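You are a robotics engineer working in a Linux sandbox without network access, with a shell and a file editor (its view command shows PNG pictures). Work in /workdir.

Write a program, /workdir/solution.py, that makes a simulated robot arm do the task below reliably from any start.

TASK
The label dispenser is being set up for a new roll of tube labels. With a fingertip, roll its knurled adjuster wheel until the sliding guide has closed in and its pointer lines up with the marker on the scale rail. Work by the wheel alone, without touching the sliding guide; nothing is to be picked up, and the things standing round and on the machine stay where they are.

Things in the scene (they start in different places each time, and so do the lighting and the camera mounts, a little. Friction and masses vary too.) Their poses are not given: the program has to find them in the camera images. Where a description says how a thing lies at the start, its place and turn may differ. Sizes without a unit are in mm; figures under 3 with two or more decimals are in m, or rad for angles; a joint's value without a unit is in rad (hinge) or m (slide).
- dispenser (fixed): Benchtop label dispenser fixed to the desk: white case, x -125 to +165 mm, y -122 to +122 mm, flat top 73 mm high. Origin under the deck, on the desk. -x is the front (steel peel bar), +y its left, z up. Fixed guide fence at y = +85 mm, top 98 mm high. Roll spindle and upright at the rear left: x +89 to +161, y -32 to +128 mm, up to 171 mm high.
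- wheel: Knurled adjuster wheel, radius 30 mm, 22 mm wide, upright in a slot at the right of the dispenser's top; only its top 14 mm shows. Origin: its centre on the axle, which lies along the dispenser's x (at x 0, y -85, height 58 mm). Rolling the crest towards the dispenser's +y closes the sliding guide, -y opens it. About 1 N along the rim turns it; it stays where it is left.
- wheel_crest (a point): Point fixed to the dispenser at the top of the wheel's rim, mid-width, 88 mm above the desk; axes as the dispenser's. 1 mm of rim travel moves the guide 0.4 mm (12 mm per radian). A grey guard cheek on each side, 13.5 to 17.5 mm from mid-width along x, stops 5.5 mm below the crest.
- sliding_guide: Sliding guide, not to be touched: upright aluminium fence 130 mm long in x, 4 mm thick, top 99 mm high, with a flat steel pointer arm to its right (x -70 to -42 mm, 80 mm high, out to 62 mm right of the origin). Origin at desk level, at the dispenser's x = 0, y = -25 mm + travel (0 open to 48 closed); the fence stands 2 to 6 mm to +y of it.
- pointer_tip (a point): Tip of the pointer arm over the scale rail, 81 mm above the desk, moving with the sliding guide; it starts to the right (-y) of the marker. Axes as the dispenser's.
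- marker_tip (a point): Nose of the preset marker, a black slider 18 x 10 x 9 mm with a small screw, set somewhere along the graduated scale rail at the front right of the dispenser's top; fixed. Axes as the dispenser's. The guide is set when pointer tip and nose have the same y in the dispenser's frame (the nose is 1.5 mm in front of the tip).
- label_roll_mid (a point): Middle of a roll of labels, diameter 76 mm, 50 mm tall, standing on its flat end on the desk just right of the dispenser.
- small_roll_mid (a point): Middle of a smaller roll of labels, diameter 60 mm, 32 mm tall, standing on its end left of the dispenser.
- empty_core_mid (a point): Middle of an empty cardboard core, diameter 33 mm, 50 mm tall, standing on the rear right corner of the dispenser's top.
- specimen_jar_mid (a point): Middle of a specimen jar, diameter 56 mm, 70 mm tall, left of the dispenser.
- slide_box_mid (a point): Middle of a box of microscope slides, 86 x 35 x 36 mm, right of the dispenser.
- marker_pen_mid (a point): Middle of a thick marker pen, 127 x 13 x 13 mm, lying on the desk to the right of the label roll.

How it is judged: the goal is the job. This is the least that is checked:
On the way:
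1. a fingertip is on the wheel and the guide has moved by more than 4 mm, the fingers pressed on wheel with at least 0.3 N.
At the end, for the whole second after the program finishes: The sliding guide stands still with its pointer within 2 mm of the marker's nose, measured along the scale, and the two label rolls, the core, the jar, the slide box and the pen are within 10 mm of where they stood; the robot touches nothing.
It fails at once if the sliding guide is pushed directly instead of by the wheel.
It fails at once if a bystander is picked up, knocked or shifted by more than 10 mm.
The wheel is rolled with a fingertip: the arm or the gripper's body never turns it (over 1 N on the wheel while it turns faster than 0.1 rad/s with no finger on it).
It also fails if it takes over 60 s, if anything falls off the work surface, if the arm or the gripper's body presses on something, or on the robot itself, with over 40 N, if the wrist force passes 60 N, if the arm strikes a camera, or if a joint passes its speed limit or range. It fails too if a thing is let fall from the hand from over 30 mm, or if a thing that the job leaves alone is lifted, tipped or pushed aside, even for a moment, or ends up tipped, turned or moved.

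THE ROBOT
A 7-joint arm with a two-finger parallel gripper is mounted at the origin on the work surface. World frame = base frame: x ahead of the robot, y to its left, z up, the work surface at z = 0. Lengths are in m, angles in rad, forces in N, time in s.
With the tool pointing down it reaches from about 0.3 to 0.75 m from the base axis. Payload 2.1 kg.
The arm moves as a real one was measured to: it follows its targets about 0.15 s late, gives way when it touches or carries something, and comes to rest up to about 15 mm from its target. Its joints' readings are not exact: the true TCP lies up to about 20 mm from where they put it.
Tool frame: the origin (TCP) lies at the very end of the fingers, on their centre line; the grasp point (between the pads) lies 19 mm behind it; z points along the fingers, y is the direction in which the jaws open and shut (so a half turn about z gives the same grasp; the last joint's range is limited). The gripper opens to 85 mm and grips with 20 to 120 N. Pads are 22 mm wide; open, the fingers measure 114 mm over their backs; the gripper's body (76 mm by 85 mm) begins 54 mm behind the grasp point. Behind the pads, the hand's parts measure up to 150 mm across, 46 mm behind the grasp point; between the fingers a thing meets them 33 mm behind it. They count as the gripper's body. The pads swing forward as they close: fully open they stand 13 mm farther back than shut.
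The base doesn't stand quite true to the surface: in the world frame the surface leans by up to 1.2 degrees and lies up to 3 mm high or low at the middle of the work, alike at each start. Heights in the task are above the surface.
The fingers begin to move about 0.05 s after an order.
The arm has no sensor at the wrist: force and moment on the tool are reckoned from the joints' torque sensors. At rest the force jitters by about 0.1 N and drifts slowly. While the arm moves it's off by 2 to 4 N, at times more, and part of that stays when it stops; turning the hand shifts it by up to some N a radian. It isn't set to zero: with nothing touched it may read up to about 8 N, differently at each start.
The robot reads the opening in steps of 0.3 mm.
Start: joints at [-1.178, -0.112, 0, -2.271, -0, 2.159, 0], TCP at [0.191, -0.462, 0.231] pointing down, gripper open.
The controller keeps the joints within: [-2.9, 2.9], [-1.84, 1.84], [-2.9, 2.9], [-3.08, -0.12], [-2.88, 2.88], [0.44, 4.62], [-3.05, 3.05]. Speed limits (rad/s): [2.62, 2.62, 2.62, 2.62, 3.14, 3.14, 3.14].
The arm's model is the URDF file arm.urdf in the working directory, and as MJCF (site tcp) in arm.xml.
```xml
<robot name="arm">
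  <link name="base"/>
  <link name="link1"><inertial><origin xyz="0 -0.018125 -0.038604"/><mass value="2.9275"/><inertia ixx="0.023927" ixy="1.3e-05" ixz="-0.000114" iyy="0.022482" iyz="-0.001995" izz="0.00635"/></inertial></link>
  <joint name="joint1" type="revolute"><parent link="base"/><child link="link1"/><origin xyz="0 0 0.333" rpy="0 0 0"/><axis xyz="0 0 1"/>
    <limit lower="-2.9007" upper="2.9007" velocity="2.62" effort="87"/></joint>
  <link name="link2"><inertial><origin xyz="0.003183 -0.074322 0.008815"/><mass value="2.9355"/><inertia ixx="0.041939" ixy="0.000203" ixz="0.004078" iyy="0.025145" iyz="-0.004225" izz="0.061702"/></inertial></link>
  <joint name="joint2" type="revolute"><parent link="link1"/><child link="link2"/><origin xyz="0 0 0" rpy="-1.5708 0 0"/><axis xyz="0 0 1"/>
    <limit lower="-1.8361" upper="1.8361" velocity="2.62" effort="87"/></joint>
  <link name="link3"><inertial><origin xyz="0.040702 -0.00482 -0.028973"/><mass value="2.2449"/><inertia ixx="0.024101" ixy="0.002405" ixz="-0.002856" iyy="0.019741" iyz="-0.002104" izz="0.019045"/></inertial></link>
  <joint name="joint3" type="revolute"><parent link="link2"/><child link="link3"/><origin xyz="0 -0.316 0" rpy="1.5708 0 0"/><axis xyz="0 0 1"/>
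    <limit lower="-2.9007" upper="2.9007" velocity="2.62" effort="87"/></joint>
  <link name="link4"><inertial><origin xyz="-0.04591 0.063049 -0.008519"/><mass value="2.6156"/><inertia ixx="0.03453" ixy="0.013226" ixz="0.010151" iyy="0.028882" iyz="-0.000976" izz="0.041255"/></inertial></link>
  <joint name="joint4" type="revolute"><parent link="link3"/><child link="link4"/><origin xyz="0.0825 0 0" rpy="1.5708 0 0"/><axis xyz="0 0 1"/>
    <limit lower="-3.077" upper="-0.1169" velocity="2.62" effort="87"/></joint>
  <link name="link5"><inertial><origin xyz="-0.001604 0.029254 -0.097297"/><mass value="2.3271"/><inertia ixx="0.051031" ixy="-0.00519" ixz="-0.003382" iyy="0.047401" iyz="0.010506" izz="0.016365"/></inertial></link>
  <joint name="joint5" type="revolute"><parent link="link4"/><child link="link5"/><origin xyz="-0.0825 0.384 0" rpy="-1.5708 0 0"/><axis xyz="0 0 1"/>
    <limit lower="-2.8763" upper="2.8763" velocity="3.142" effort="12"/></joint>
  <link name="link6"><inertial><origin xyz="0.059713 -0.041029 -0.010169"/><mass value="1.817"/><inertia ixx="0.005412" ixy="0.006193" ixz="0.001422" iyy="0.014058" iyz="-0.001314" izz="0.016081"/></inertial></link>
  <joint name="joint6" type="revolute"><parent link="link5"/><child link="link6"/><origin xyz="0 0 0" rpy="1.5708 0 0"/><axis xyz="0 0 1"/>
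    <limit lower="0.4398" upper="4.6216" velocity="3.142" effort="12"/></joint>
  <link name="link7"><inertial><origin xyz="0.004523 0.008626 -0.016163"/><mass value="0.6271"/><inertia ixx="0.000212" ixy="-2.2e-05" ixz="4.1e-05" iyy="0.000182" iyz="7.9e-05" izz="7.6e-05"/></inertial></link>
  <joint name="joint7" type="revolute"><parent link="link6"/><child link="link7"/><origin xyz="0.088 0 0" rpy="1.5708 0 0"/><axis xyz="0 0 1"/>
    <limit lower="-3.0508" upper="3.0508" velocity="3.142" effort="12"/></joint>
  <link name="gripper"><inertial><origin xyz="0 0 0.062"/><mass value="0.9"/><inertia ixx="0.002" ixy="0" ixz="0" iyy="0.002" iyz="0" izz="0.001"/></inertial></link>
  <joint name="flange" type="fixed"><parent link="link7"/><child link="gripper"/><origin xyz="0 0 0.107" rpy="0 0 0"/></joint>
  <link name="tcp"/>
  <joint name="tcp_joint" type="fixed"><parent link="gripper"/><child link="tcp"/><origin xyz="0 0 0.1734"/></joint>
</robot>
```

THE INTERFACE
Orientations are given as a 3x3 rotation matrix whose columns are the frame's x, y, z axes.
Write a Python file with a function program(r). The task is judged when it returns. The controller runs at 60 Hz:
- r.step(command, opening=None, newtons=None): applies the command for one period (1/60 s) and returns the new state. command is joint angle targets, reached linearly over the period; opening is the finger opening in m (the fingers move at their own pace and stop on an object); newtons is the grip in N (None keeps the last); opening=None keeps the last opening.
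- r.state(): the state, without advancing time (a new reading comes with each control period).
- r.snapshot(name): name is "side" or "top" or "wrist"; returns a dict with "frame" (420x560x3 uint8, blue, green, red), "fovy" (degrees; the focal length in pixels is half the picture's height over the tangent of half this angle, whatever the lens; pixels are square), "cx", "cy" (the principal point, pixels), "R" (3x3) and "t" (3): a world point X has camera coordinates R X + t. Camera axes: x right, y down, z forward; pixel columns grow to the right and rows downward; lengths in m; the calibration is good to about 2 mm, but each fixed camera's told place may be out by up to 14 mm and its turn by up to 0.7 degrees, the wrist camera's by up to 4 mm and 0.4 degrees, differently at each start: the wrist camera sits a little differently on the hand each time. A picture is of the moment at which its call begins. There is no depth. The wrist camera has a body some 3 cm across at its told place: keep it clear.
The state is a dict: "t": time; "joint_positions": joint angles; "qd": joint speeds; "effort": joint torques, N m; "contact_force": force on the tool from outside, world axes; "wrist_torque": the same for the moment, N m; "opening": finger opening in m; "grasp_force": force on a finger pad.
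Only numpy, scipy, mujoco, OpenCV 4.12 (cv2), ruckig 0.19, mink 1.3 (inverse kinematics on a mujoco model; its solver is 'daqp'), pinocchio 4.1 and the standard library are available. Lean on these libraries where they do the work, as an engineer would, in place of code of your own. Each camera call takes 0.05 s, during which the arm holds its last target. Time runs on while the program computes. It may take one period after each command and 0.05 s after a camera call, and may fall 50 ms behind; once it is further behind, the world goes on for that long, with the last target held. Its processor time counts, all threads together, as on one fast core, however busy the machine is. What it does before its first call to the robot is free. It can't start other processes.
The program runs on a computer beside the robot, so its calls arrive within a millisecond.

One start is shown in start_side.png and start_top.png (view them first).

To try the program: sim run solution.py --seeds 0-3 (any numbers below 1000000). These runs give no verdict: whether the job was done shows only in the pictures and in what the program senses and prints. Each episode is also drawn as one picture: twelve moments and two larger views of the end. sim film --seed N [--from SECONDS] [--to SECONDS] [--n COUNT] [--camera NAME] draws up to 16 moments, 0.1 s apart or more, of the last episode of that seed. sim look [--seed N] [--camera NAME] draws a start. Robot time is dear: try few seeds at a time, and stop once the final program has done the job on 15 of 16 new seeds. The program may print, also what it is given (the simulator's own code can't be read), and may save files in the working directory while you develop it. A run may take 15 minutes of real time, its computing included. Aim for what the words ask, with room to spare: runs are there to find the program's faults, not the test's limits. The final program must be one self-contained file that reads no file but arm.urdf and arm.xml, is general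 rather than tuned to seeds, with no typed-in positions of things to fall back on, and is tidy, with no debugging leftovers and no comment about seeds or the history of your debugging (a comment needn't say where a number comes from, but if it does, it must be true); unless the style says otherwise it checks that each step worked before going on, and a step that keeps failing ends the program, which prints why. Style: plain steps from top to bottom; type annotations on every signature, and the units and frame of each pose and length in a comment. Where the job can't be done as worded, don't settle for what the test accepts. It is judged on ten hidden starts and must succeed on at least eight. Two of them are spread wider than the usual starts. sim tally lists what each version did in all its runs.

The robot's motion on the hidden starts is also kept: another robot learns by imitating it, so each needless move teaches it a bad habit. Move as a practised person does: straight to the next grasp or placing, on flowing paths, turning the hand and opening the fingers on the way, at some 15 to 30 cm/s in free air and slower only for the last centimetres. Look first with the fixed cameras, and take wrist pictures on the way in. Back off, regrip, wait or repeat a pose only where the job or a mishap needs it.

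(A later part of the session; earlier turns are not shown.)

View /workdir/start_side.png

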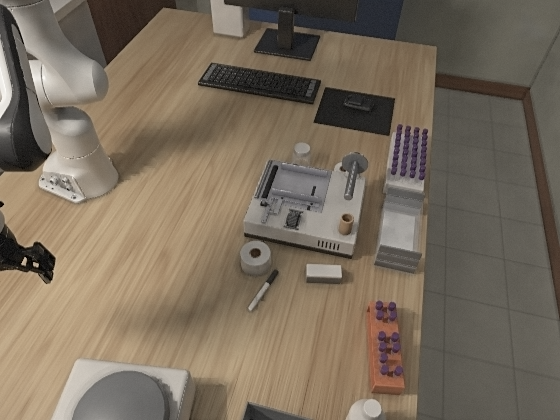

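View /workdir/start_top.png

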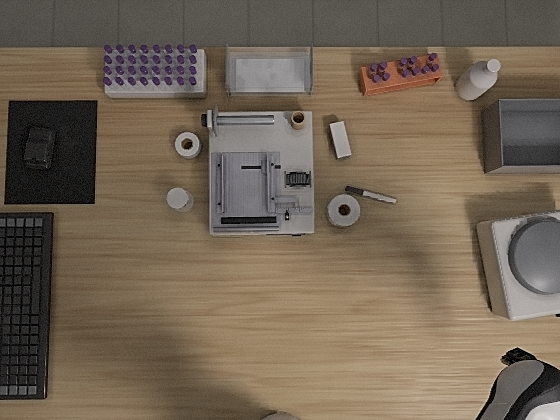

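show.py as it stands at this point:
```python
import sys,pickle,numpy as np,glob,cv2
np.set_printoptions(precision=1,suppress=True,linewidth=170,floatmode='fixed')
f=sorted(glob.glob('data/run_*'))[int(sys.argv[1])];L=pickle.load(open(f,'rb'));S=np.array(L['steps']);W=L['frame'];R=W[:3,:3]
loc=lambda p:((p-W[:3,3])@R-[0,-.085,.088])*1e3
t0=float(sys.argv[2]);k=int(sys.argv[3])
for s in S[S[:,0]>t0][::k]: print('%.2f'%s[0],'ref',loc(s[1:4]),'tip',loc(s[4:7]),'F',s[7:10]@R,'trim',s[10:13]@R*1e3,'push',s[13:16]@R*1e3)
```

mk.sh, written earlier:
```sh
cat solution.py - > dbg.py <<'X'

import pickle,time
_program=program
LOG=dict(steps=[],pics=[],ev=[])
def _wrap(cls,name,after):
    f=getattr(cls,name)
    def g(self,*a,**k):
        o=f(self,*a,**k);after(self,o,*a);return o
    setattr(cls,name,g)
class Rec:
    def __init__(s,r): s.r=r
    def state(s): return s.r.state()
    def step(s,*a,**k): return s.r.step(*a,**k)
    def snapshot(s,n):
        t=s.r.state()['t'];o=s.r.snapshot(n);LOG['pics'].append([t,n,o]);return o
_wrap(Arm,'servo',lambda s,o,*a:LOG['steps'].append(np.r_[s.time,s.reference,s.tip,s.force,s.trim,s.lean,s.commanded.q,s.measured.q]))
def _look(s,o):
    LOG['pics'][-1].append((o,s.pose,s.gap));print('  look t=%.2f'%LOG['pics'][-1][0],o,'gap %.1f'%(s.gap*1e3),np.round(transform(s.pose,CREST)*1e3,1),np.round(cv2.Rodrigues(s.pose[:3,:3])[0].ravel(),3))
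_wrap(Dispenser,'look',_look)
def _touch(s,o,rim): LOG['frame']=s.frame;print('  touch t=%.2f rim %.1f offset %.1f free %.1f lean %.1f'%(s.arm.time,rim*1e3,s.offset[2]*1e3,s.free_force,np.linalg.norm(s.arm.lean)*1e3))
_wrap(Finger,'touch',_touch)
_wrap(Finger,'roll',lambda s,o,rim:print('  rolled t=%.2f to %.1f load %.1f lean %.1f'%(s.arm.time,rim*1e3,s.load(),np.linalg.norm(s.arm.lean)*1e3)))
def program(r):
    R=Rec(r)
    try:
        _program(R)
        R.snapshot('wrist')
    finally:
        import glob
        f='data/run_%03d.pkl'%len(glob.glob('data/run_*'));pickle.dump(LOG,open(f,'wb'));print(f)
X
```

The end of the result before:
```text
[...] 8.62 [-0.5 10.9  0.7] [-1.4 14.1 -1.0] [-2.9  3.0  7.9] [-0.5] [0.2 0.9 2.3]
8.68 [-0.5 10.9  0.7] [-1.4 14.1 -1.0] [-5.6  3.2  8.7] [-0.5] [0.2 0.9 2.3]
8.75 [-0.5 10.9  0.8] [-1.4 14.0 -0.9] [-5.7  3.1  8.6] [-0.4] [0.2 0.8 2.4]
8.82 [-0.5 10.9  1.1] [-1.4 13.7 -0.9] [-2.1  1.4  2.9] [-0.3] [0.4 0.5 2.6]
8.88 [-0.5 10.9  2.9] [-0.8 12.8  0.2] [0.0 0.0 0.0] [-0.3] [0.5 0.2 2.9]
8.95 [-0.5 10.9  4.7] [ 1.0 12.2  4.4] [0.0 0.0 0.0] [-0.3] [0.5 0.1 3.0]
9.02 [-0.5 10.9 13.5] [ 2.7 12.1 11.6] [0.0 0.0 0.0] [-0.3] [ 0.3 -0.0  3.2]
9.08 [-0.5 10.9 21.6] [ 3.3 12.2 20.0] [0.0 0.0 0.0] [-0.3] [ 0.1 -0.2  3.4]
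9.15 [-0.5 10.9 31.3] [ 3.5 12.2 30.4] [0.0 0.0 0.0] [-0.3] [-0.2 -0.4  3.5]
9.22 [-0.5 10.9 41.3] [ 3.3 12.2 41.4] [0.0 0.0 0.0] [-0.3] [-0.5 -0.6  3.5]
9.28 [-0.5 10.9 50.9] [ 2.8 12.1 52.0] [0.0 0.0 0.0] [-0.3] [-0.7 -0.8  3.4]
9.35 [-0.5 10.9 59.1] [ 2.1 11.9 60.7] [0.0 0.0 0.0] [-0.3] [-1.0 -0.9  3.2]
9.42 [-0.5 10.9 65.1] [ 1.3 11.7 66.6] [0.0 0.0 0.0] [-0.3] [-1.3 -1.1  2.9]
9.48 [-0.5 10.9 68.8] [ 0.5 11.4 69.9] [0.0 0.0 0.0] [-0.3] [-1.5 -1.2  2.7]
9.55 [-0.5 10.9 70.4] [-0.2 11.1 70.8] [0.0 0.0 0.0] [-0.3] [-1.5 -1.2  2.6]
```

```bash
cd /workdir; sh mk.sh; sim run dbg.py --seeds 0-2,4 || sim run dbg.py --seeds 0-2; python show.py -1 2.5 4
```

```text
seed 0: ran (10.78 s)
  peaks (forces smoothed over 0.04 s; joint_speed as a share of its limit): {'wrist_N': 9.24, 'joint_speed': 0.25}
  printed:
      look t=2.62 True gap 19.2 [535.6  76.9  95.2] [-0.008 -0.041 -0.151]
      look t=3.30 True gap 19.1 [534.3  79.8  95.3] [-0.006 -0.045 -0.15 ]
      touch t=4.40 rim -21.0 offset 0.2 free -4.3 lean 5.0
      rolled t=5.47 to 7.9 load 4.3 lean 5.3
      look t=5.47 True gap 7.7 [533.2  81.5  95.4] [-0.005 -0.046 -0.148]
      touch t=6.80 rim -13.3 offset -0.5 free -4.4 lean 5.0
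      rolled t=7.65 to 6.0 load 3.8 lean 5.0
      look t=7.65 True gap -1.0 [533.2  81.5  95.5] [-0.005 -0.046 -0.148]
      rolled t=8.12 to 3.5 load 8.4 lean 5.2
      look t=8.12 True gap -0.6 [533.2  81.5  95.3] [-0.006 -0.046 -0.149]
      rolled t=8.53 to 2.0 load 8.3 lean 4.3
      look t=8.53 True gap -0.1 [533.2  81.5  95.4] [-0.007 -0.047 -0.149]
      look t=8.82 True gap 0.0 [533.5  81.4  95.6] [-0.008 -0.046 -0.148]
    Guide set: the pointer is 0.0 mm from the marker.
    data/run_003.pkl
seed 1: ran (14.83 s)
  peaks (forces smoothed over 0.04 s; joint_speed as a share of its limit): {'wrist_N': 12.46, 'joint_speed': 0.27}
  printed:
      look t=2.80 True gap 23.7 [512.8 132.4  95.6] [-0.014 -0.046  0.374]
      look t=3.53 True gap 23.7 [511.3 134.5  94.8] [-0.013 -0.048  0.377]
      touch t=4.55 rim -21.0 offset -2.5 free -0.8 lean 5.0
      rolled t=5.75 to 13.6 load 6.3 lean 3.4
      look t=5.75 True gap 8.6 [510.  135.9  95. ] [-0.011 -0.049  0.379]
      touch t=7.15 rim -15.5 offset -2.1 free 0.1 lean 5.0
      rolled t=8.05 to 6.0 load 8.6 lean 3.1
      look t=8.05 True gap -2.1 [510.  135.7  95. ] [-0.011 -0.05   0.378]
      rolled t=8.62 to 0.7 load 3.0 lean 4.9
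      look t=8.62 True gap 2.4 [509.8 135.6  94.7] [-0.012 -0.05   0.379]
      rolled t=9.20 to 6.8 load 10.3 lean 4.0
      look t=9.20 True gap -1.9 [510.  135.8  94.9] [-0.012 -0.051  0.378]
      rolled t=9.75 to 2.0 load 3.4 lean 4.5
      look t=9.75 True gap 1.3 [509.8 135.6  94.8] [-0.013 -0.051  0.379]
      touch t=10.67 rim -1.6 offset 0.5 free -1.4 lean 5.0
      rolled t=11.17 to 1.6 load 8.4 lean 3.2
      look t=11.17 True gap 1.4 [509.9 135.5  94.8] [-0.013 -0.051  0.379]
      rolled t=11.67 to 5.1 load 7.6 lean 3.4
      look t=11.67 True gap -1.0 [510.1 135.7  94.8] [-0.012 -0.05   0.379]
      rolled t=12.13 to 2.6 load 3.7 lean 4.4
      look t=12.13 True gap 0.9 [509.9 135.5  94.7] [-0.013 -0.05   0.379]
      rolled t=12.58 to 4.9 load 9.9 lean 5.8
      look t=12.58 True gap -0.6 [510.  135.6  94.7] [-0.011 -0.05   0.379]
      look t=12.87 True gap -0.8 [510.3 135.7  95. ] [-0.013 -0.049  0.379]
    Guide set: the pointer is 0.8 mm from the marker.
    data/run_004.pkl
seed 2: ran (7.62 s)
  peaks (forces smoothed over 0.04 s; joint_speed as a share of its limit): {'wrist_N': 8.07, 'joint_speed': 0.23}
  printed:
      look t=2.15 True gap 15.5 [539.9 -80.   94.1] [-0.015 -0.032 -0.274]
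      look t=2.83 True gap 15.6 [538.9 -78.   92.7] [-0.009 -0.037 -0.272]
      touch t=3.68 rim -18.5 offset 1.4 free -2.8 lean 5.0
      rolled t=4.65 to 6.0 load 3.3 lean 4.9
      look t=4.65 True gap 5.2 [538.2 -76.1  93.1] [-0.006 -0.041 -0.27 ]
      rolled t=5.37 to 19.0 load 5.1 lean 4.8
      look t=5.37 True gap 0.3 [538.3 -76.   93.2] [-0.005 -0.041 -0.271]
      look t=5.65 True gap 0.2 [538.6 -76.1  93.5] [-0.004 -0.041 -0.271]
    Guide set: the pointer is 0.2 mm from the marker.
    data/run_001.pkl
seed 4: ran (10.23 s)
  peaks (forces smoothed over 0.04 s; joint_speed as a share of its limit): {'wrist_N': 11.01, 'joint_speed': 0.26}
  printed:
      look t=2.53 True gap 24.8 [519.7  57.9  90.6] [-0.008 -0.038  0.106]
      look t=3.27 True gap 24.9 [518.4  60.3  90. ] [-0.004 -0.042  0.109]
      touch t=3.92 rim -21.0 offset 4.1 free 0.4 lean 5.0
      rolled t=5.15 to 15.1 load 1.8 lean 5.1
      look t=5.15 True gap 10.0 [517.6  61.7  90.4] [-0.007 -0.045  0.109]
      touch t=6.58 rim -19.0 offset 3.6 free -1.2 lean 5.0
      rolled t=7.57 to 6.0 load 6.0 lean 3.0
      look t=7.57 True gap -0.6 [517.4  61.6  90.3] [-0.009 -0.045  0.111]
      rolled t=7.98 to 4.5 load 5.6 lean 3.5
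      look t=7.98 True gap 0.1 [517.4  61.5  90.3] [-0.007 -0.046  0.11 ]
      look t=8.27 True gap 0.0 [517.7  61.5  90.5] [-0.007 -0.046  0.11 ]
    Guide set: the pointer is 0.0 mm from the marker.
    data/run_002.pkl
seed 0 drawn, picture: /workdir/pics/film_11_0.png
seed 1 drawn, picture: /workdir/pics/film_11_1.png
seed 2 drawn, picture: /workdir/pics/film_11_2.png
seed 4 drawn, picture: /workdir/pics/film_11_4.png
4 run
2.52 ref [-94.4 -58.5 111.5] tip [-94.1 -58.2 111.8] F [ 0.4 -1.3 -0.6] trim [0.1 1.7 2.3] push [0.0 0.0 0.0]
2.58 ref [-81.2 -46.4 110.3] tip [-81.0 -46.0 110.7] F [ 0.7 -0.9 -1.5] trim [0.1 1.7 2.3] push [0.0 0.0 0.0]
2.65 ref [-67.9 -34.2 109.1] tip [-67.9 -33.9 109.5] F [ 0.3 -1.2 -0.7] trim [0.1 1.7 2.2] push [0.0 0.0 0.0]
2.72 ref [-55.0 -22.4 107.9] tip [-54.8 -21.9 108.4] F [ 0.7  0.2 -2.2] trim [0.1 1.6 2.1] push [0.0 0.0 0.0]
2.78 ref [-43.3 -11.7 106.9] tip [-42.6 -10.9 107.3] F [ 1.2  1.4 -1.4] trim [0.0 1.5 2.1] push [0.0 0.0 0.0]
2.90 ref [-27.3   3.0 105.3] tip [-25.8   4.4 105.4] F [ 0.4  1.9 -1.3] trim [-0.1  1.4  2.0] push [0.0 0.0 0.0]
2.97 ref [-20.7   9.5 104.2] tip [-19.7  10.1 104.1] F [0.7 0.0 0.2] trim [-0.3  1.3  2.1] push [0.0 0.0 0.0]
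3.03 ref [-15.9  14.1 101.3] tip [-15.3  15.0 101.6] F [2.1 0.4 0.5] trim [-0.4  1.2  2.1] push [0.0 0.0 0.0]
3.10 ref [-12.1  16.7  96.3] tip [-11.7  18.5  96.7] F [0.2 1.5 0.6] trim [-0.5  1.0  2.0] push [0.0 0.0 0.0]
3.17 ref [-9.2 17.3 89.1] tip [-8.9 19.8 89.6] F [1.0 1.5 1.0] trim [-0.5  0.8  2.0] push [0.0 0.0 0.0]
3.23 ref [-7.2 15.9 80.3] tip [-6.5 18.6 80.7] F [1.7 1.8 0.3] trim [-0.5  0.5  1.9] push [0.0 0.0 0.0]
3.30 ref [-5.9 12.5 71.0] tip [-5.2 15.2 70.9] F [0.5 2.0 0.6] trim [-0.6  0.2  1.8] push [0.0 0.0 0.0]
3.37 ref [-5.1  8.0 61.7] tip [-4.6 10.2 61.2] F [1.7 3.5 0.9] trim [-0.6 -0.0  1.9] push [0.0 0.0 0.0]
3.43 ref [-4.4  3.4 52.4] tip [-4.0  4.9 51.8] F [2.1 1.9 0.5] trim [-0.7 -0.3  2.0] push [0.0 0.0 0.0]
3.50 ref [-3.7 -1.2 43.2] tip [-3.3 -0.2 42.6] F [ 2.6  2.0 -1.6] trim [-0.7 -0.5  2.0] push [0.0 0.0 0.0]
3.62 ref [-2.4 -9.3 27.1] tip [-2.1 -8.8 26.7] F [ 1.4  1.0 -0.5] trim [-0.8 -0.6  2.1] push [0.0 0.0 0.0]
3.68 ref [ -1.9 -13.5  18.6] tip [ -1.5 -12.9  18.7] F [ 2.0  2.5 -0.8] trim [-0.8 -0.6  2.1] push [0.0 0.0 0.0]
3.75 ref [ -1.3 -16.5  12.1] tip [ -0.7 -16.1  12.0] F [ 1.8  2.3 -1.2] trim [-0.9 -0.7  2.1] push [0.0 0.0 0.0]
3.82 ref [ -0.5 -19.0   7.7] tip [ -0.1 -18.6   7.3] F [ 1.5  3.2 -1.4] trim [-1.0 -0.8  2.2] push [0.0 0.0 0.0]
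3.88 ref [ -0.0 -20.3   5.4] tip [  0.2 -20.4   4.7] F [1.1 1.5 0.7] trim [-1.0 -0.8  2.2] push [0.0 0.0 0.0]
3.95 ref [ -0.0 -20.4   4.1] tip [ -0.0 -20.5   3.5] F [1.7 2.3 1.4] trim [-1.0 -0.8  2.3] push [0.0 0.0 0.0]
4.02 ref [  0.2 -20.5   2.9] tip [ -0.1 -20.5   2.6] F [1.0 2.1 1.4] trim [-1.0 -0.8  2.4] push [0.0 0.0 0.0]
4.08 ref [  0.7 -20.7   1.7] tip [  0.2 -20.5   1.4] F [ 1.6  2.5 -0.2] trim [-0.9 -0.8  2.4] push [0.0 0.0 0.0]
4.15 ref [  0.8 -20.8   0.5] tip [  0.2 -20.5   0.2] F [1.4 1.9 0.2] trim [-0.9 -0.8  2.5] push [0.0 0.0 0.0]
4.22 ref [  0.8 -20.7  -0.7] tip [  0.3 -20.5  -0.9] F [ 0.8  1.3 -0.3] trim [-0.8 -0.9  2.5] push [0.0 0.0 0.0]
4.28 ref [  0.7 -20.7  -1.9] tip [  0.5 -20.4  -2.0] F [0.8 2.1 0.5] trim [-0.7 -0.9  2.6] push [0.0 0.0 0.0]
4.35 ref [  0.7 -20.7  -3.1] tip [  0.7 -20.4  -3.1] F [ 0.1  2.7 -0.0] trim [-0.7 -0.9  2.6] push [0.0 0.0 0.0]
4.42 ref [  0.6 -20.7  -4.3] tip [  0.8 -20.4  -4.3] F [ 0.1  1.6 -0.3] trim [-0.7 -1.0  2.6] push [0.0 0.0 0.0]
4.48 ref [  0.5 -20.6  -5.5] tip [  0.9 -20.4  -5.5] F [0.4 0.6 0.1] trim [-0.8 -1.0  2.6] push [0.0 0.0 0.0]
4.55 ref [  0.5 -20.6  -6.7] tip [  0.9 -20.7  -6.2] F [-0.2 -0.3  2.8] trim [-0.8 -1.0  2.6] push [0.0 0.0 0.0]
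4.62 ref [ -0.1 -20.3  -6.1] tip [  0.8 -21.1  -6.4] F [0.0 0.5 2.0] trim [-0.8 -1.0  2.6] push [-0.0  3.5 -4.1]
4.68 ref [ -0.1 -20.2  -6.1] tip [  0.7 -21.0  -6.6] F [ 0.9 -1.4  3.7] trim [-0.8 -1.0  2.6] push [-0.0  3.6 -4.4]
4.75 ref [ -0.1 -19.6  -5.8] tip [  0.8 -20.6  -6.6] F [ 0.9 -3.3  4.6] trim [-0.8 -1.0  2.6] push [-0.0  3.5 -4.6]
4.82 ref [ -0.1 -18.1  -5.0] tip [  0.8 -19.9  -6.1] F [ 0.8 -4.8  5.4] trim [-0.8 -1.0  2.6] push [-0.0  3.2 -4.6]
4.88 ref [ -0.1 -15.6  -4.1] tip [  0.8 -18.3  -5.0] F [ 0.8 -5.8  6.0] trim [-0.8 -1.0  2.6] push [-0.0  2.9 -4.4]
4.95 ref [ -0.1 -12.8  -3.2] tip [  0.9 -16.0  -3.6] F [ 0.3 -6.1  5.1] trim [-0.8 -1.0  2.6] push [-0.0  2.8 -4.2]
5.02 ref [-0.1 -9.8 -2.7] tip [  1.0 -13.0  -2.2] F [ 0.6 -5.1  7.2] trim [-0.8 -1.0  2.6] push [ 0.0  2.8 -4.0]
5.08 ref [-0.1 -6.8 -2.5] tip [ 1.0 -9.5 -0.9] F [-0.4 -3.3  7.1] trim [-0.8 -1.0  2.6] push [ 0.0  3.1 -3.7]
5.15 ref [-0.1 -3.8 -2.5] tip [ 1.1 -5.4 -0.0] F [ 0.3 -2.2  8.6] trim [-0.8 -1.0  2.6] push [-0.0  3.4 -3.5]
5.22 ref [-0.1 -0.8 -2.5] tip [ 1.1 -0.8  0.4] F [ 1.3 -0.9  7.0] trim [-0.8 -1.0  2.6] push [-0.0  3.5 -3.2]
5.28 ref [-0.1  2.2 -2.5] tip [1.3 4.1 0.5] F [-0.8 -1.0  7.9] trim [-0.8 -1.0  2.6] push [-0.0  3.4 -3.0]
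5.35 ref [-0.1  5.2 -2.5] tip [1.3 8.3 0.6] F [-0.5 -1.8  7.6] trim [-0.8 -1.0  2.6] push [-0.0  2.9 -3.2]
5.42 ref [-0.1  8.2 -2.5] tip [ 1.3 11.6  0.5] F [-0.0 -1.6  8.3] trim [-0.8 -1.0  2.6] push [-0.0  2.2 -3.4]
5.48 ref [-0.1 10.9 -2.8] tip [ 1.3 14.1  0.4] F [ 0.7 -0.4  6.2] trim [-0.8 -1.0  2.6] push [ 0.0  1.7 -3.5]
5.55 ref [-0.1 12.7 -3.2] tip [ 1.3 15.5  0.2] F [ 2.3 -0.0  4.7] trim [-0.8 -1.0  2.6] push [ 0.0  1.3 -3.4]
5.62 ref [-0.1 13.5 -3.4] tip [ 1.3 15.8  0.2] F [1.7 0.1 5.3] trim [-0.8 -1.0  2.6] push [ 0.0  1.1 -3.4]
5.68 ref [-0.1 13.6 -3.4] tip [ 1.3 15.8  0.2] F [1.7 0.4 5.4] trim [-0.8 -1.0  2.6] push [ 0.0  0.9 -3.3]
5.75 ref [-0.1 13.6 -3.4] tip [ 1.3 15.8  0.2] F [1.7 0.2 5.5] trim [-0.8 -1.0  2.6] push [-0.0  0.7 -3.3]
5.87 ref [-0.1 13.6 -3.3] tip [ 1.3 15.8  0.2] F [1.5 0.1 5.4] trim [-1.0 -1.3  2.3] push [-0.0  0.2 -0.8]
5.93 ref [-0.1 13.6 -2.4] tip [ 1.4 15.7  0.5] F [1.3 0.6 1.0] trim [-1.1 -1.5  2.0] push [-0.0  0.0 -0.2]
6.00 ref [ 0.1 13.5  0.2] tip [ 0.7 15.7  1.2] F [-0.1  0.2 -1.2] trim [-1.3 -1.7  1.8] push [-0.0  0.0 -0.0]
6.07 ref [ 0.2 13.4  3.7] tip [-0.1 15.4  2.5] F [ 2.4  0.4 -1.9] trim [-1.3 -2.0  1.8] push [ 0.0  0.0 -0.0]
6.13 ref [ 0.3 13.4  6.7] tip [-0.6 15.0  4.2] F [ 1.3  1.4 -2.6] trim [-1.2 -2.2  2.0] push [ 0.0  0.0 -0.0]
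6.20 ref [ 0.4 13.3  8.3] tip [-0.5 14.6  5.4] F [ 0.3  2.2 -2.2] trim [-1.1 -2.4  2.2] push [ 0.0  0.0 -0.0]
6.27 ref [ 0.8 12.5  8.4] tip [-0.1 13.4  5.8] F [-0.3  3.6 -2.4] trim [-1.0 -2.6  2.5] push [ 0.0  0.0 -0.0]
6.33 ref [1.2 9.8 8.3] tip [1.0 9.9 6.3] F [ 0.6  3.9 -1.7] trim [-0.9 -2.7  2.8] push [ 0.0  0.0 -0.0]
6.40 ref [0.9 5.1 8.1] tip [1.5 4.2 6.9] F [ 0.8  3.9 -0.1] trim [-0.9 -2.6  3.0] push [ 0.0  0.0 -0.0]
6.47 ref [ 0.2 -0.8  7.8] tip [ 0.7 -2.6  6.8] F [ 1.8  2.1 -2.2] trim [-1.0 -2.5  3.1] push [ 0.0  0.0 -0.0]
6.53 ref [-0.6 -6.6  7.6] tip [-0.1 -9.1  6.7] F [ 2.1  2.5 -1.5] trim [-1.0 -2.2  3.3] push [ 0.0  0.0 -0.0]
6.60 ref [ -1.0 -11.4   7.3] tip [ -0.7 -14.0   6.7] F [ 2.2  1.7 -1.1] trim [-1.1 -1.9  3.4] push [ 0.0  0.0 -0.0]
6.67 ref [ -1.1 -14.1   6.2] tip [ -1.3 -16.4   6.3] F [2.2 2.5 0.7] trim [-1.1 -1.6  3.4] push [ 0.0  0.0 -0.0]
6.73 ref [ -0.8 -15.0   4.0] tip [ -1.5 -16.6   4.7] F [1.5 2.2 0.1] trim [-1.1 -1.3  3.4] push [ 0.0  0.0 -0.0]
6.80 ref [ -0.3 -15.2   1.7] tip [ -1.2 -16.5   2.5] F [2.4 1.3 0.2] trim [-1.0 -1.1  3.3] push [ 0.0  0.0 -0.0]
6.87 ref [ -0.1 -15.3   0.2] tip [ -1.0 -16.5   1.0] F [2.1 2.3 0.0] trim [-0.9 -1.0  3.2] push [ 0.0  0.0 -0.0]
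6.93 ref [ -0.0 -15.4  -0.9] tip [ -1.0 -16.5  -0.1] F [2.6 1.7 0.6] trim [-0.7 -0.8  3.1] push [ 0.0  0.0 -0.0]
7.00 ref [  0.4 -15.6  -2.1] tip [ -0.5 -16.5  -1.3] F [3.0 0.9 1.2] trim [-0.6 -0.7  2.9] push [ 0.0  0.0 -0.0]
7.07 ref [  0.5 -15.6  -3.4] tip [ -0.2 -16.5  -2.7] F [ 1.2 -0.2  0.6] trim [-0.5 -0.5  2.8] push [ 0.0  0.0 -0.0]
7.13 ref [  0.5 -15.6  -4.6] tip [ -0.0 -16.6  -3.6] F [-1.6 -2.0  6.7] trim [-0.4 -0.4  2.8] push [ 0.0  0.0 -0.0]
7.20 ref [ -0.1 -15.3  -3.6] tip [ -0.0 -16.8  -3.7] F [-1.3 -1.2  5.0] trim [-0.4 -0.4  2.7] push [-0.0  2.6 -4.3]
7.27 ref [ -0.1 -15.3  -3.6] tip [ -0.1 -16.8  -3.7] F [-1.3 -1.9  5.3] trim [-0.4 -0.4  2.7] push [-0.0  2.7 -4.3]
7.33 ref [ -0.1 -14.8  -3.4] tip [ -0.0 -16.4  -3.7] F [-2.1 -3.6  7.0] trim [-0.4 -0.4  2.7] push [-0.0  2.7 -4.3]
7.40 ref [ -0.1 -13.4  -3.1] tip [  0.0 -15.6  -3.3] F [-1.9 -5.1  7.5] trim [-0.4 -0.4  2.7] push [ 0.0  2.5 -4.1]
7.47 ref [ -0.1 -11.0  -2.5] tip [  0.0 -13.6  -2.4] F [-2.4 -4.1  6.0] trim [-0.4 -0.4  2.7] push [-0.0  2.4 -3.9]
7.53 ref [-0.1 -8.1 -2.2] tip [  0.1 -10.5  -1.2] F [-2.1 -3.6  7.1] trim [-0.4 -0.4  2.7] push [ 0.0  2.5 -3.7]
7.60 ref [-0.1 -5.1 -2.1] tip [ 0.1 -6.8 -0.2] F [-0.8 -2.8  6.4] trim [-0.4 -0.4  2.7] push [-0.0  2.8 -3.4]
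7.67 ref [-0.1 -2.1 -2.1] tip [ 0.1 -2.4  0.3] F [-0.5 -2.6  6.8] trim [-0.4 -0.4  2.7] push [-0.0  2.9 -3.2]
7.73 ref [-0.1  0.9 -2.1] tip [0.2 2.3 0.5] F [-0.3 -1.6  8.4] trim [-0.4 -0.4  2.7] push [-0.0  2.9 -3.0]
7.80 ref [-0.1  3.5 -2.1] tip [0.3 6.5 0.6] F [-1.0 -1.1  8.1] trim [-0.4 -0.4  2.7] push [ 0.0  2.6 -3.0]
7.87 ref [-0.1  5.3 -2.1] tip [0.4 8.9 0.6] F [-2.3 -1.1  8.4] trim [-0.4 -0.4  2.7] push [ 0.0  2.2 -3.0]
7.93 ref [-0.1  5.9 -2.1] tip [0.5 9.4 0.6] F [-2.9 -1.3  8.5] trim [-0.4 -0.4  2.7] push [-0.0  1.7 -3.0]
8.00 ref [-0.1  6.0 -2.1] tip [0.5 9.4 0.6] F [-2.5 -1.5  8.8] trim [-0.4 -0.4  2.7] push [ 0.0  1.2 -3.0]
8.12 ref [-0.1  6.0 -2.1] tip [0.5 9.3 0.6] F [-2.7 -1.2  9.0] trim [-0.4 -0.4  2.7] push [-0.0 -1.1 -3.0]
8.18 ref [-0.1  5.9 -2.1] tip [0.5 9.3 0.6] F [-2.4 -0.8  9.0] trim [-0.4 -0.4  2.7] push [ 0.0 -1.6 -3.0]
8.25 ref [-0.1  5.3 -2.1] tip [0.3 8.1 0.6] F [-1.9  2.4  8.0] trim [-0.4 -0.4  2.7] push [ 0.0 -2.0 -3.0]
8.32 ref [-0.1  3.9 -2.1] tip [0.1 5.1 0.6] F [1.5 1.6 3.8] trim [-0.4 -0.4  2.7] push [ 0.0 -2.3 -3.0]
8.38 ref [-0.1  2.3 -2.1] tip [-0.0  1.7  0.6] F [3.3 3.1 2.1] trim [-0.4 -0.4  2.7] push [-0.0 -2.4 -3.2]
8.45 ref [-0.1  1.2 -2.1] tip [ 0.0 -0.6  0.5] F [2.1 3.1 2.2] trim [-0.4 -0.4  2.7] push [-0.0 -2.2 -3.7]
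8.52 ref [-0.1  0.8 -2.1] tip [-0.0 -1.2  0.5] F [2.6 2.8 2.7] trim [-0.4 -0.4  2.7] push [-0.0 -2.0 -4.1]
8.58 ref [-0.1  0.8 -2.1] tip [-0.1 -1.2  0.5] F [2.5 2.8 2.8] trim [-0.4 -0.4  2.7] push [-0.0 -1.7 -4.5]
8.70 ref [-0.1  0.8 -2.1] tip [-0.1 -1.2  0.5] F [2.4 3.0 3.9] trim [-0.4 -0.4  2.7] push [-0.0  1.1 -4.8]
8.77 ref [-0.1  1.0 -2.1] tip [-0.1 -1.1  0.5] F [2.7 1.8 3.8] trim [-0.4 -0.4  2.7] push [ 0.0  1.4 -5.1]
8.83 ref [-0.1  1.9 -2.1] tip [0.1 0.5 0.5] F [-0.2  0.1  5.6] trim [-0.4 -0.4  2.7] push [-0.0  1.7 -5.2]
8.90 ref [-0.1  3.5 -2.1] tip [0.3 3.5 0.4] F [-3.1 -1.0 11.2] trim [-0.4 -0.4  2.7] push [-0.0  1.8 -5.1]
8.97 ref [-0.1  5.2 -2.1] tip [0.4 6.5 0.5] F [-2.8 -0.5  9.3] trim [-0.4 -0.4  2.7] push [-0.0  1.7 -4.8]
9.03 ref [-0.1  6.4 -2.1] tip [0.5 8.5 0.5] F [-2.7 -1.0  9.9] trim [-0.4 -0.4  2.7] push [ 0.0  1.4 -4.6]
9.10 ref [-0.1  6.8 -2.1] tip [0.5 8.9 0.5] F [-2.9 -1.1 10.1] trim [-0.4 -0.4  2.7] push [ 0.0  1.1 -4.3]
9.17 ref [-0.1  6.8 -2.1] tip [0.5 8.9 0.5] F [-2.9 -1.4 10.5] trim [-0.4 -0.4  2.7] push [ 0.0  0.8 -4.1]
9.28 ref [-0.1  6.8 -2.1] tip [0.5 8.9 0.5] F [-2.8 -0.8 10.1] trim [-0.4 -0.4  2.7] push [-0.0 -1.2 -3.8]
9.35 ref [-0.1  6.6 -2.1] tip [0.5 8.7 0.5] F [-2.7  0.4 10.2] trim [-0.4 -0.4  2.7] push [ 0.0 -1.4 -3.5]
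9.42 ref [-0.1  5.7 -2.1] tip [0.4 7.5 0.5] F [-1.4  1.4  8.4] trim [-0.4 -0.4  2.7] push [ 0.0 -1.7 -3.3]
9.48 ref [-0.1  4.3 -2.1] tip [0.2 5.0 0.6] F [1.5 1.2 4.8] trim [-0.4 -0.4  2.7] push [ 0.0 -1.9 -3.0]
9.55 ref [-0.1  2.9 -2.1] tip [0.1 2.4 0.6] F [3.9 3.2 2.0] trim [-0.4 -0.4  2.7] push [ 0.0 -1.9 -3.1]
9.62 ref [-0.1  2.2 -2.1] tip [0.1 1.0 0.5] F [3.7 3.3 3.0] trim [-0.4 -0.4  2.7] push [ 0.0 -1.8 -3.5]
9.68 ref [-0.1  2.0 -2.1] tip [0.0 0.9 0.5] F [3.8 2.8 3.0] trim [-0.4 -0.4  2.7] push [ 0.0 -1.6 -3.9]
9.75 ref [-0.1  2.0 -2.1] tip [0.0 0.9 0.5] F [3.6 3.1 3.8] trim [-0.4 -0.4  2.7] push [-0.0 -1.5 -4.2]
9.87 ref [-0.1  2.0 -2.0] tip [0.0 0.9 0.5] F [3.2 2.8 3.8] trim [-0.4 -0.2  2.5] push [ 0.0 -0.4 -1.0]
9.93 ref [-0.0  2.0 -1.1] tip [0.3 0.9 0.7] F [1.5 2.6 0.2] trim [-0.4 -0.1  2.2] push [ 0.0 -0.1 -0.2]
10.00 ref [0.1 2.0 1.6] tip [0.1 1.0 1.5] F [ 1.2  2.1 -1.7] trim [-0.5  0.1  2.0] push [-0.0 -0.0 -0.1]
10.07 ref [0.2 1.9 5.0] tip [0.1 1.4 3.3] F [ 1.6  1.1 -1.9] trim [-0.5  0.2  2.1] push [-0.0 -0.0 -0.0]
10.13 ref [0.4 1.8 8.0] tip [0.4 1.7 5.7] F [ 1.7  0.4 -1.4] trim [-0.4  0.2  2.4] push [-0.0 -0.0 -0.0]
10.20 ref [0.5 1.7 9.5] tip [1.0 1.9 7.5] F [ 2.5  0.6 -1.9] trim [-0.5  0.2  2.7] push [-0.0 -0.0 -0.0]
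10.27 ref [0.4 0.9 8.9] tip [1.1 1.7 7.4] F [ 1.4  0.2 -2.2] trim [-0.6  0.2  2.9] push [-0.0 -0.0 -0.0]
10.33 ref [ 0.2 -0.1  6.7] tip [0.6 1.4 6.0] F [ 1.6  1.1 -1.0] trim [-0.6  0.0  3.1] push [-0.0 -0.0 -0.0]
10.40 ref [-0.0 -1.0  4.2] tip [0.5 0.9 4.1] F [ 1.7  0.9 -0.1] trim [-0.7 -0.2  3.1] push [-0.0 -0.0 -0.0]
10.47 ref [-0.1 -1.6  2.4] tip [0.3 0.2 2.6] F [2.6 1.4 0.5] trim [-0.8 -0.5  3.1] push [ 0.0 -0.0 -0.0]
10.53 ref [-0.1 -1.6  1.2] tip [0.2 0.2 1.8] F [2.4 2.7 0.9] trim [-0.8 -0.7  3.1] push [ 0.0 -0.0 -0.0]
10.60 ref [ 0.3 -1.8  0.0] tip [0.3 0.1 0.8] F [2.7 1.8 0.1] trim [-0.8 -1.0  3.0] push [ 0.0 -0.0 -0.0]
10.67 ref [ 0.6 -1.9 -1.2] tip [ 0.7 -0.0  0.5] F [-2.4  1.8  5.8] trim [-0.8 -1.2  2.8] push [ 0.0 -0.0 -0.0]
10.73 ref [ 0.0 -1.6  0.5] tip [ 0.6 -0.1  0.5] F [-1.6  1.6  7.6] trim [-0.8 -1.2  2.8] push [-0.0  0.8 -4.8]
10.80 ref [ 0.0 -1.5  0.5] tip [ 0.5 -0.0  0.4] F [-0.8  1.3  8.6] trim [-0.8 -1.2  2.8] push [-0.0  0.6 -4.5]
10.87 ref [ 0.0 -0.9  0.5] tip [0.5 0.0 0.4] F [-0.6  0.5  8.4] trim [-0.8 -1.2  2.8] push [-0.0  0.4 -4.3]
10.93 ref [0.0 0.2 0.5] tip [0.5 0.2 0.4] F [-0.3  0.0  7.3] trim [-0.8 -1.2  2.8] push [-0.0  0.3 -4.0]
11.00 ref [0.0 1.2 0.5] tip [0.5 0.3 0.4] F [-0.1  0.2  7.2] trim [-0.8 -1.2  2.8] push [-0.0  0.4 -3.8]
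11.07 ref [0.0 1.6 0.5] tip [0.5 0.3 0.4] F [0.1 0.3 7.2] trim [-0.8 -1.2  2.8] push [-0.0  0.5 -3.5]
11.13 ref [0.0 1.6 0.5] tip [0.5 0.3 0.4] F [-0.0  0.3  7.1] trim [-0.8 -1.2  2.8] push [-0.0  0.7 -3.3]
11.25 ref [0.0 1.6 0.5] tip [0.5 0.3 0.5] F [-0.0  0.2  6.6] trim [-0.8 -1.2  2.8] push [-0.0  1.1 -3.0]
11.32 ref [0.0 1.8 0.5] tip [0.5 0.3 0.5] F [ 0.0 -0.2  6.6] trim [-0.8 -1.2  2.8] push [ 0.0  1.3 -3.0]
11.38 ref [0.0 2.6 0.5] tip [0.6 1.1 0.5] F [-0.0 -0.5  7.1] trim [-0.8 -1.2  2.8] push [ 0.0  1.5 -3.0]
11.45 ref [0.0 3.8 0.5] tip [0.6 3.0 0.5] F [-0.7 -1.7  6.1] trim [-0.8 -1.2  2.8] push [-0.0  1.7 -3.0]
11.52 ref [0.0 4.8 0.5] tip [0.6 4.9 0.6] F [-0.8 -1.5  6.2] trim [-0.8 -1.2  2.8] push [-0.0  1.7 -3.0]
11.58 ref [0.0 5.1 0.5] tip [0.7 5.8 0.6] F [-1.4 -0.9  6.5] trim [-0.8 -1.2  2.8] push [-0.0  1.7 -3.0]
11.65 ref [0.0 5.1 0.5] tip [0.7 5.8 0.6] F [-1.7 -1.0  6.4] trim [-0.8 -1.2  2.8] push [-0.0  1.6 -3.0]
11.77 ref [0.0 5.1 0.5] tip [0.7 5.8 0.6] F [-1.8 -0.8  5.9] trim [-0.8 -1.2  2.8] push [ 0.0 -1.1 -3.0]
11.83 ref [0.0 4.8 0.5] tip [0.7 5.6 0.6] F [-1.8  0.1  6.3] trim [-0.8 -1.2  2.8] push [-0.0 -1.2 -3.0]
11.90 ref [0.0 3.9 0.5] tip [0.6 4.5 0.6] F [-0.0  0.8  5.0] trim [-0.8 -1.2  2.8] push [ 0.0 -1.3 -3.0]
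11.97 ref [0.0 3.0 0.5] tip [0.4 2.8 0.5] F [2.4 1.0 3.6] trim [-0.8 -1.2  2.8] push [ 0.0 -1.3 -3.1]
12.03 ref [0.0 2.6 0.5] tip [0.3 1.8 0.5] F [3.2 0.8 2.2] trim [-0.8 -1.2  2.8] push [ 0.0 -1.2 -3.5]
12.10 ref [0.0 2.6 0.5] tip [0.3 1.8 0.5] F [3.1 0.8 2.2] trim [-0.8 -1.2  2.8] push [ 0.0 -1.1 -4.0]
12.22 ref [0.0 2.6 0.5] tip [0.3 1.8 0.5] F [3.3 0.9 2.1] trim [-0.8 -1.2  2.8] push [-0.0  1.1 -4.6]
12.28 ref [0.0 2.8 0.5] tip [0.3 1.9 0.5] F [3.0 0.4 2.3] trim [-0.8 -1.2  2.8] push [-0.0  1.2 -5.1]
12.35 ref [0.0 3.5 0.5] tip [0.4 2.6 0.5] F [ 1.7 -1.0  2.8] trim [-0.8 -1.2  2.8] push [-0.0  1.3 -5.6]
12.42 ref [0.0 4.4 0.5] tip [0.5 4.0 0.5] F [-0.0 -0.5  6.1] trim [-0.8 -1.2  2.8] push [-0.0  1.4 -6.1]
12.48 ref [0.0 4.8 0.5] tip [0.5 5.0 0.5] F [-1.0 -0.0  8.4] trim [-0.8 -1.2  2.8] push [-0.0  1.4 -6.0]
12.55 ref [0.0 4.9 0.5] tip [0.5 5.1 0.5] F [-1.0  0.0  8.6] trim [-0.8 -1.2  2.8] push [ 0.0  1.4 -5.8]
12.67 ref [0.0 4.9 0.6] tip [0.5 5.1 0.5] F [-1.0  0.5  8.8] trim [-0.9 -1.2  2.8] push [-0.0  0.7 -2.8]
12.73 ref [0.0 4.9 0.9] tip [0.6 5.1 0.6] F [-0.5  0.6  6.9] trim [-1.0 -1.2  2.9] push [-0.0  0.2 -0.7]
12.80 ref [0.1 4.8 2.8] tip [0.5 5.1 1.5] F [ 0.8  1.1 -1.6] trim [-1.0 -1.3  2.9] push [ 0.0  0.0 -0.2]
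12.87 ref [0.3 4.7 6.8] tip [0.5 5.0 4.5] F [ 1.6  1.7 -3.1] trim [-1.1 -1.3  3.2] push [-0.0  0.0 -0.0]
12.98 ref [ 0.9  4.5 19.3] tip [ 1.1  4.5 16.2] F [ 1.9 -1.0 -2.9] trim [-1.1 -1.3  3.4] push [-0.0  0.0 -0.0]
13.05 ref [ 1.3  4.3 28.6] tip [ 1.5  4.2 25.5] F [ 1.4  2.0 -3.3] trim [-1.1 -1.3  3.7] push [-0.0  0.0 -0.0]
13.12 ref [ 1.7  4.1 38.6] tip [ 2.2  3.8 36.4] F [ 0.8  0.6 -3.2] trim [-1.2 -1.3  4.0] push [ 0.0  0.0 -0.0]
13.18 ref [ 2.2  3.8 48.4] tip [ 2.9  3.4 47.6] F [ 0.8  1.4 -2.9] trim [-1.3 -1.3  4.2] push [ 0.0  0.0 -0.0]
13.25 ref [ 2.5  3.7 57.0] tip [ 3.4  3.0 57.6] F [ 3.6  2.0 -1.2] trim [-1.4 -1.2  4.2] push [-0.0  0.0 -0.0]
13.32 ref [ 2.8  3.5 63.5] tip [ 3.5  2.7 65.1] F [ 1.9  1.6 -1.2] trim [-1.5 -1.1  4.1] push [-0.0  0.0 -0.0]
13.38 ref [ 3.0  3.4 67.8] tip [ 3.3  2.6 69.7] F [ 1.5  0.2 -1.3] trim [-1.5 -1.0  3.9] push [ 0.0  0.0 -0.0]
13.45 ref [ 3.1  3.4 69.9] tip [ 3.0  2.6 71.6] F [ 1.9  1.3 -1.1] trim [-1.6 -0.9  3.6] push [ 0.0  0.0 -0.0]
```

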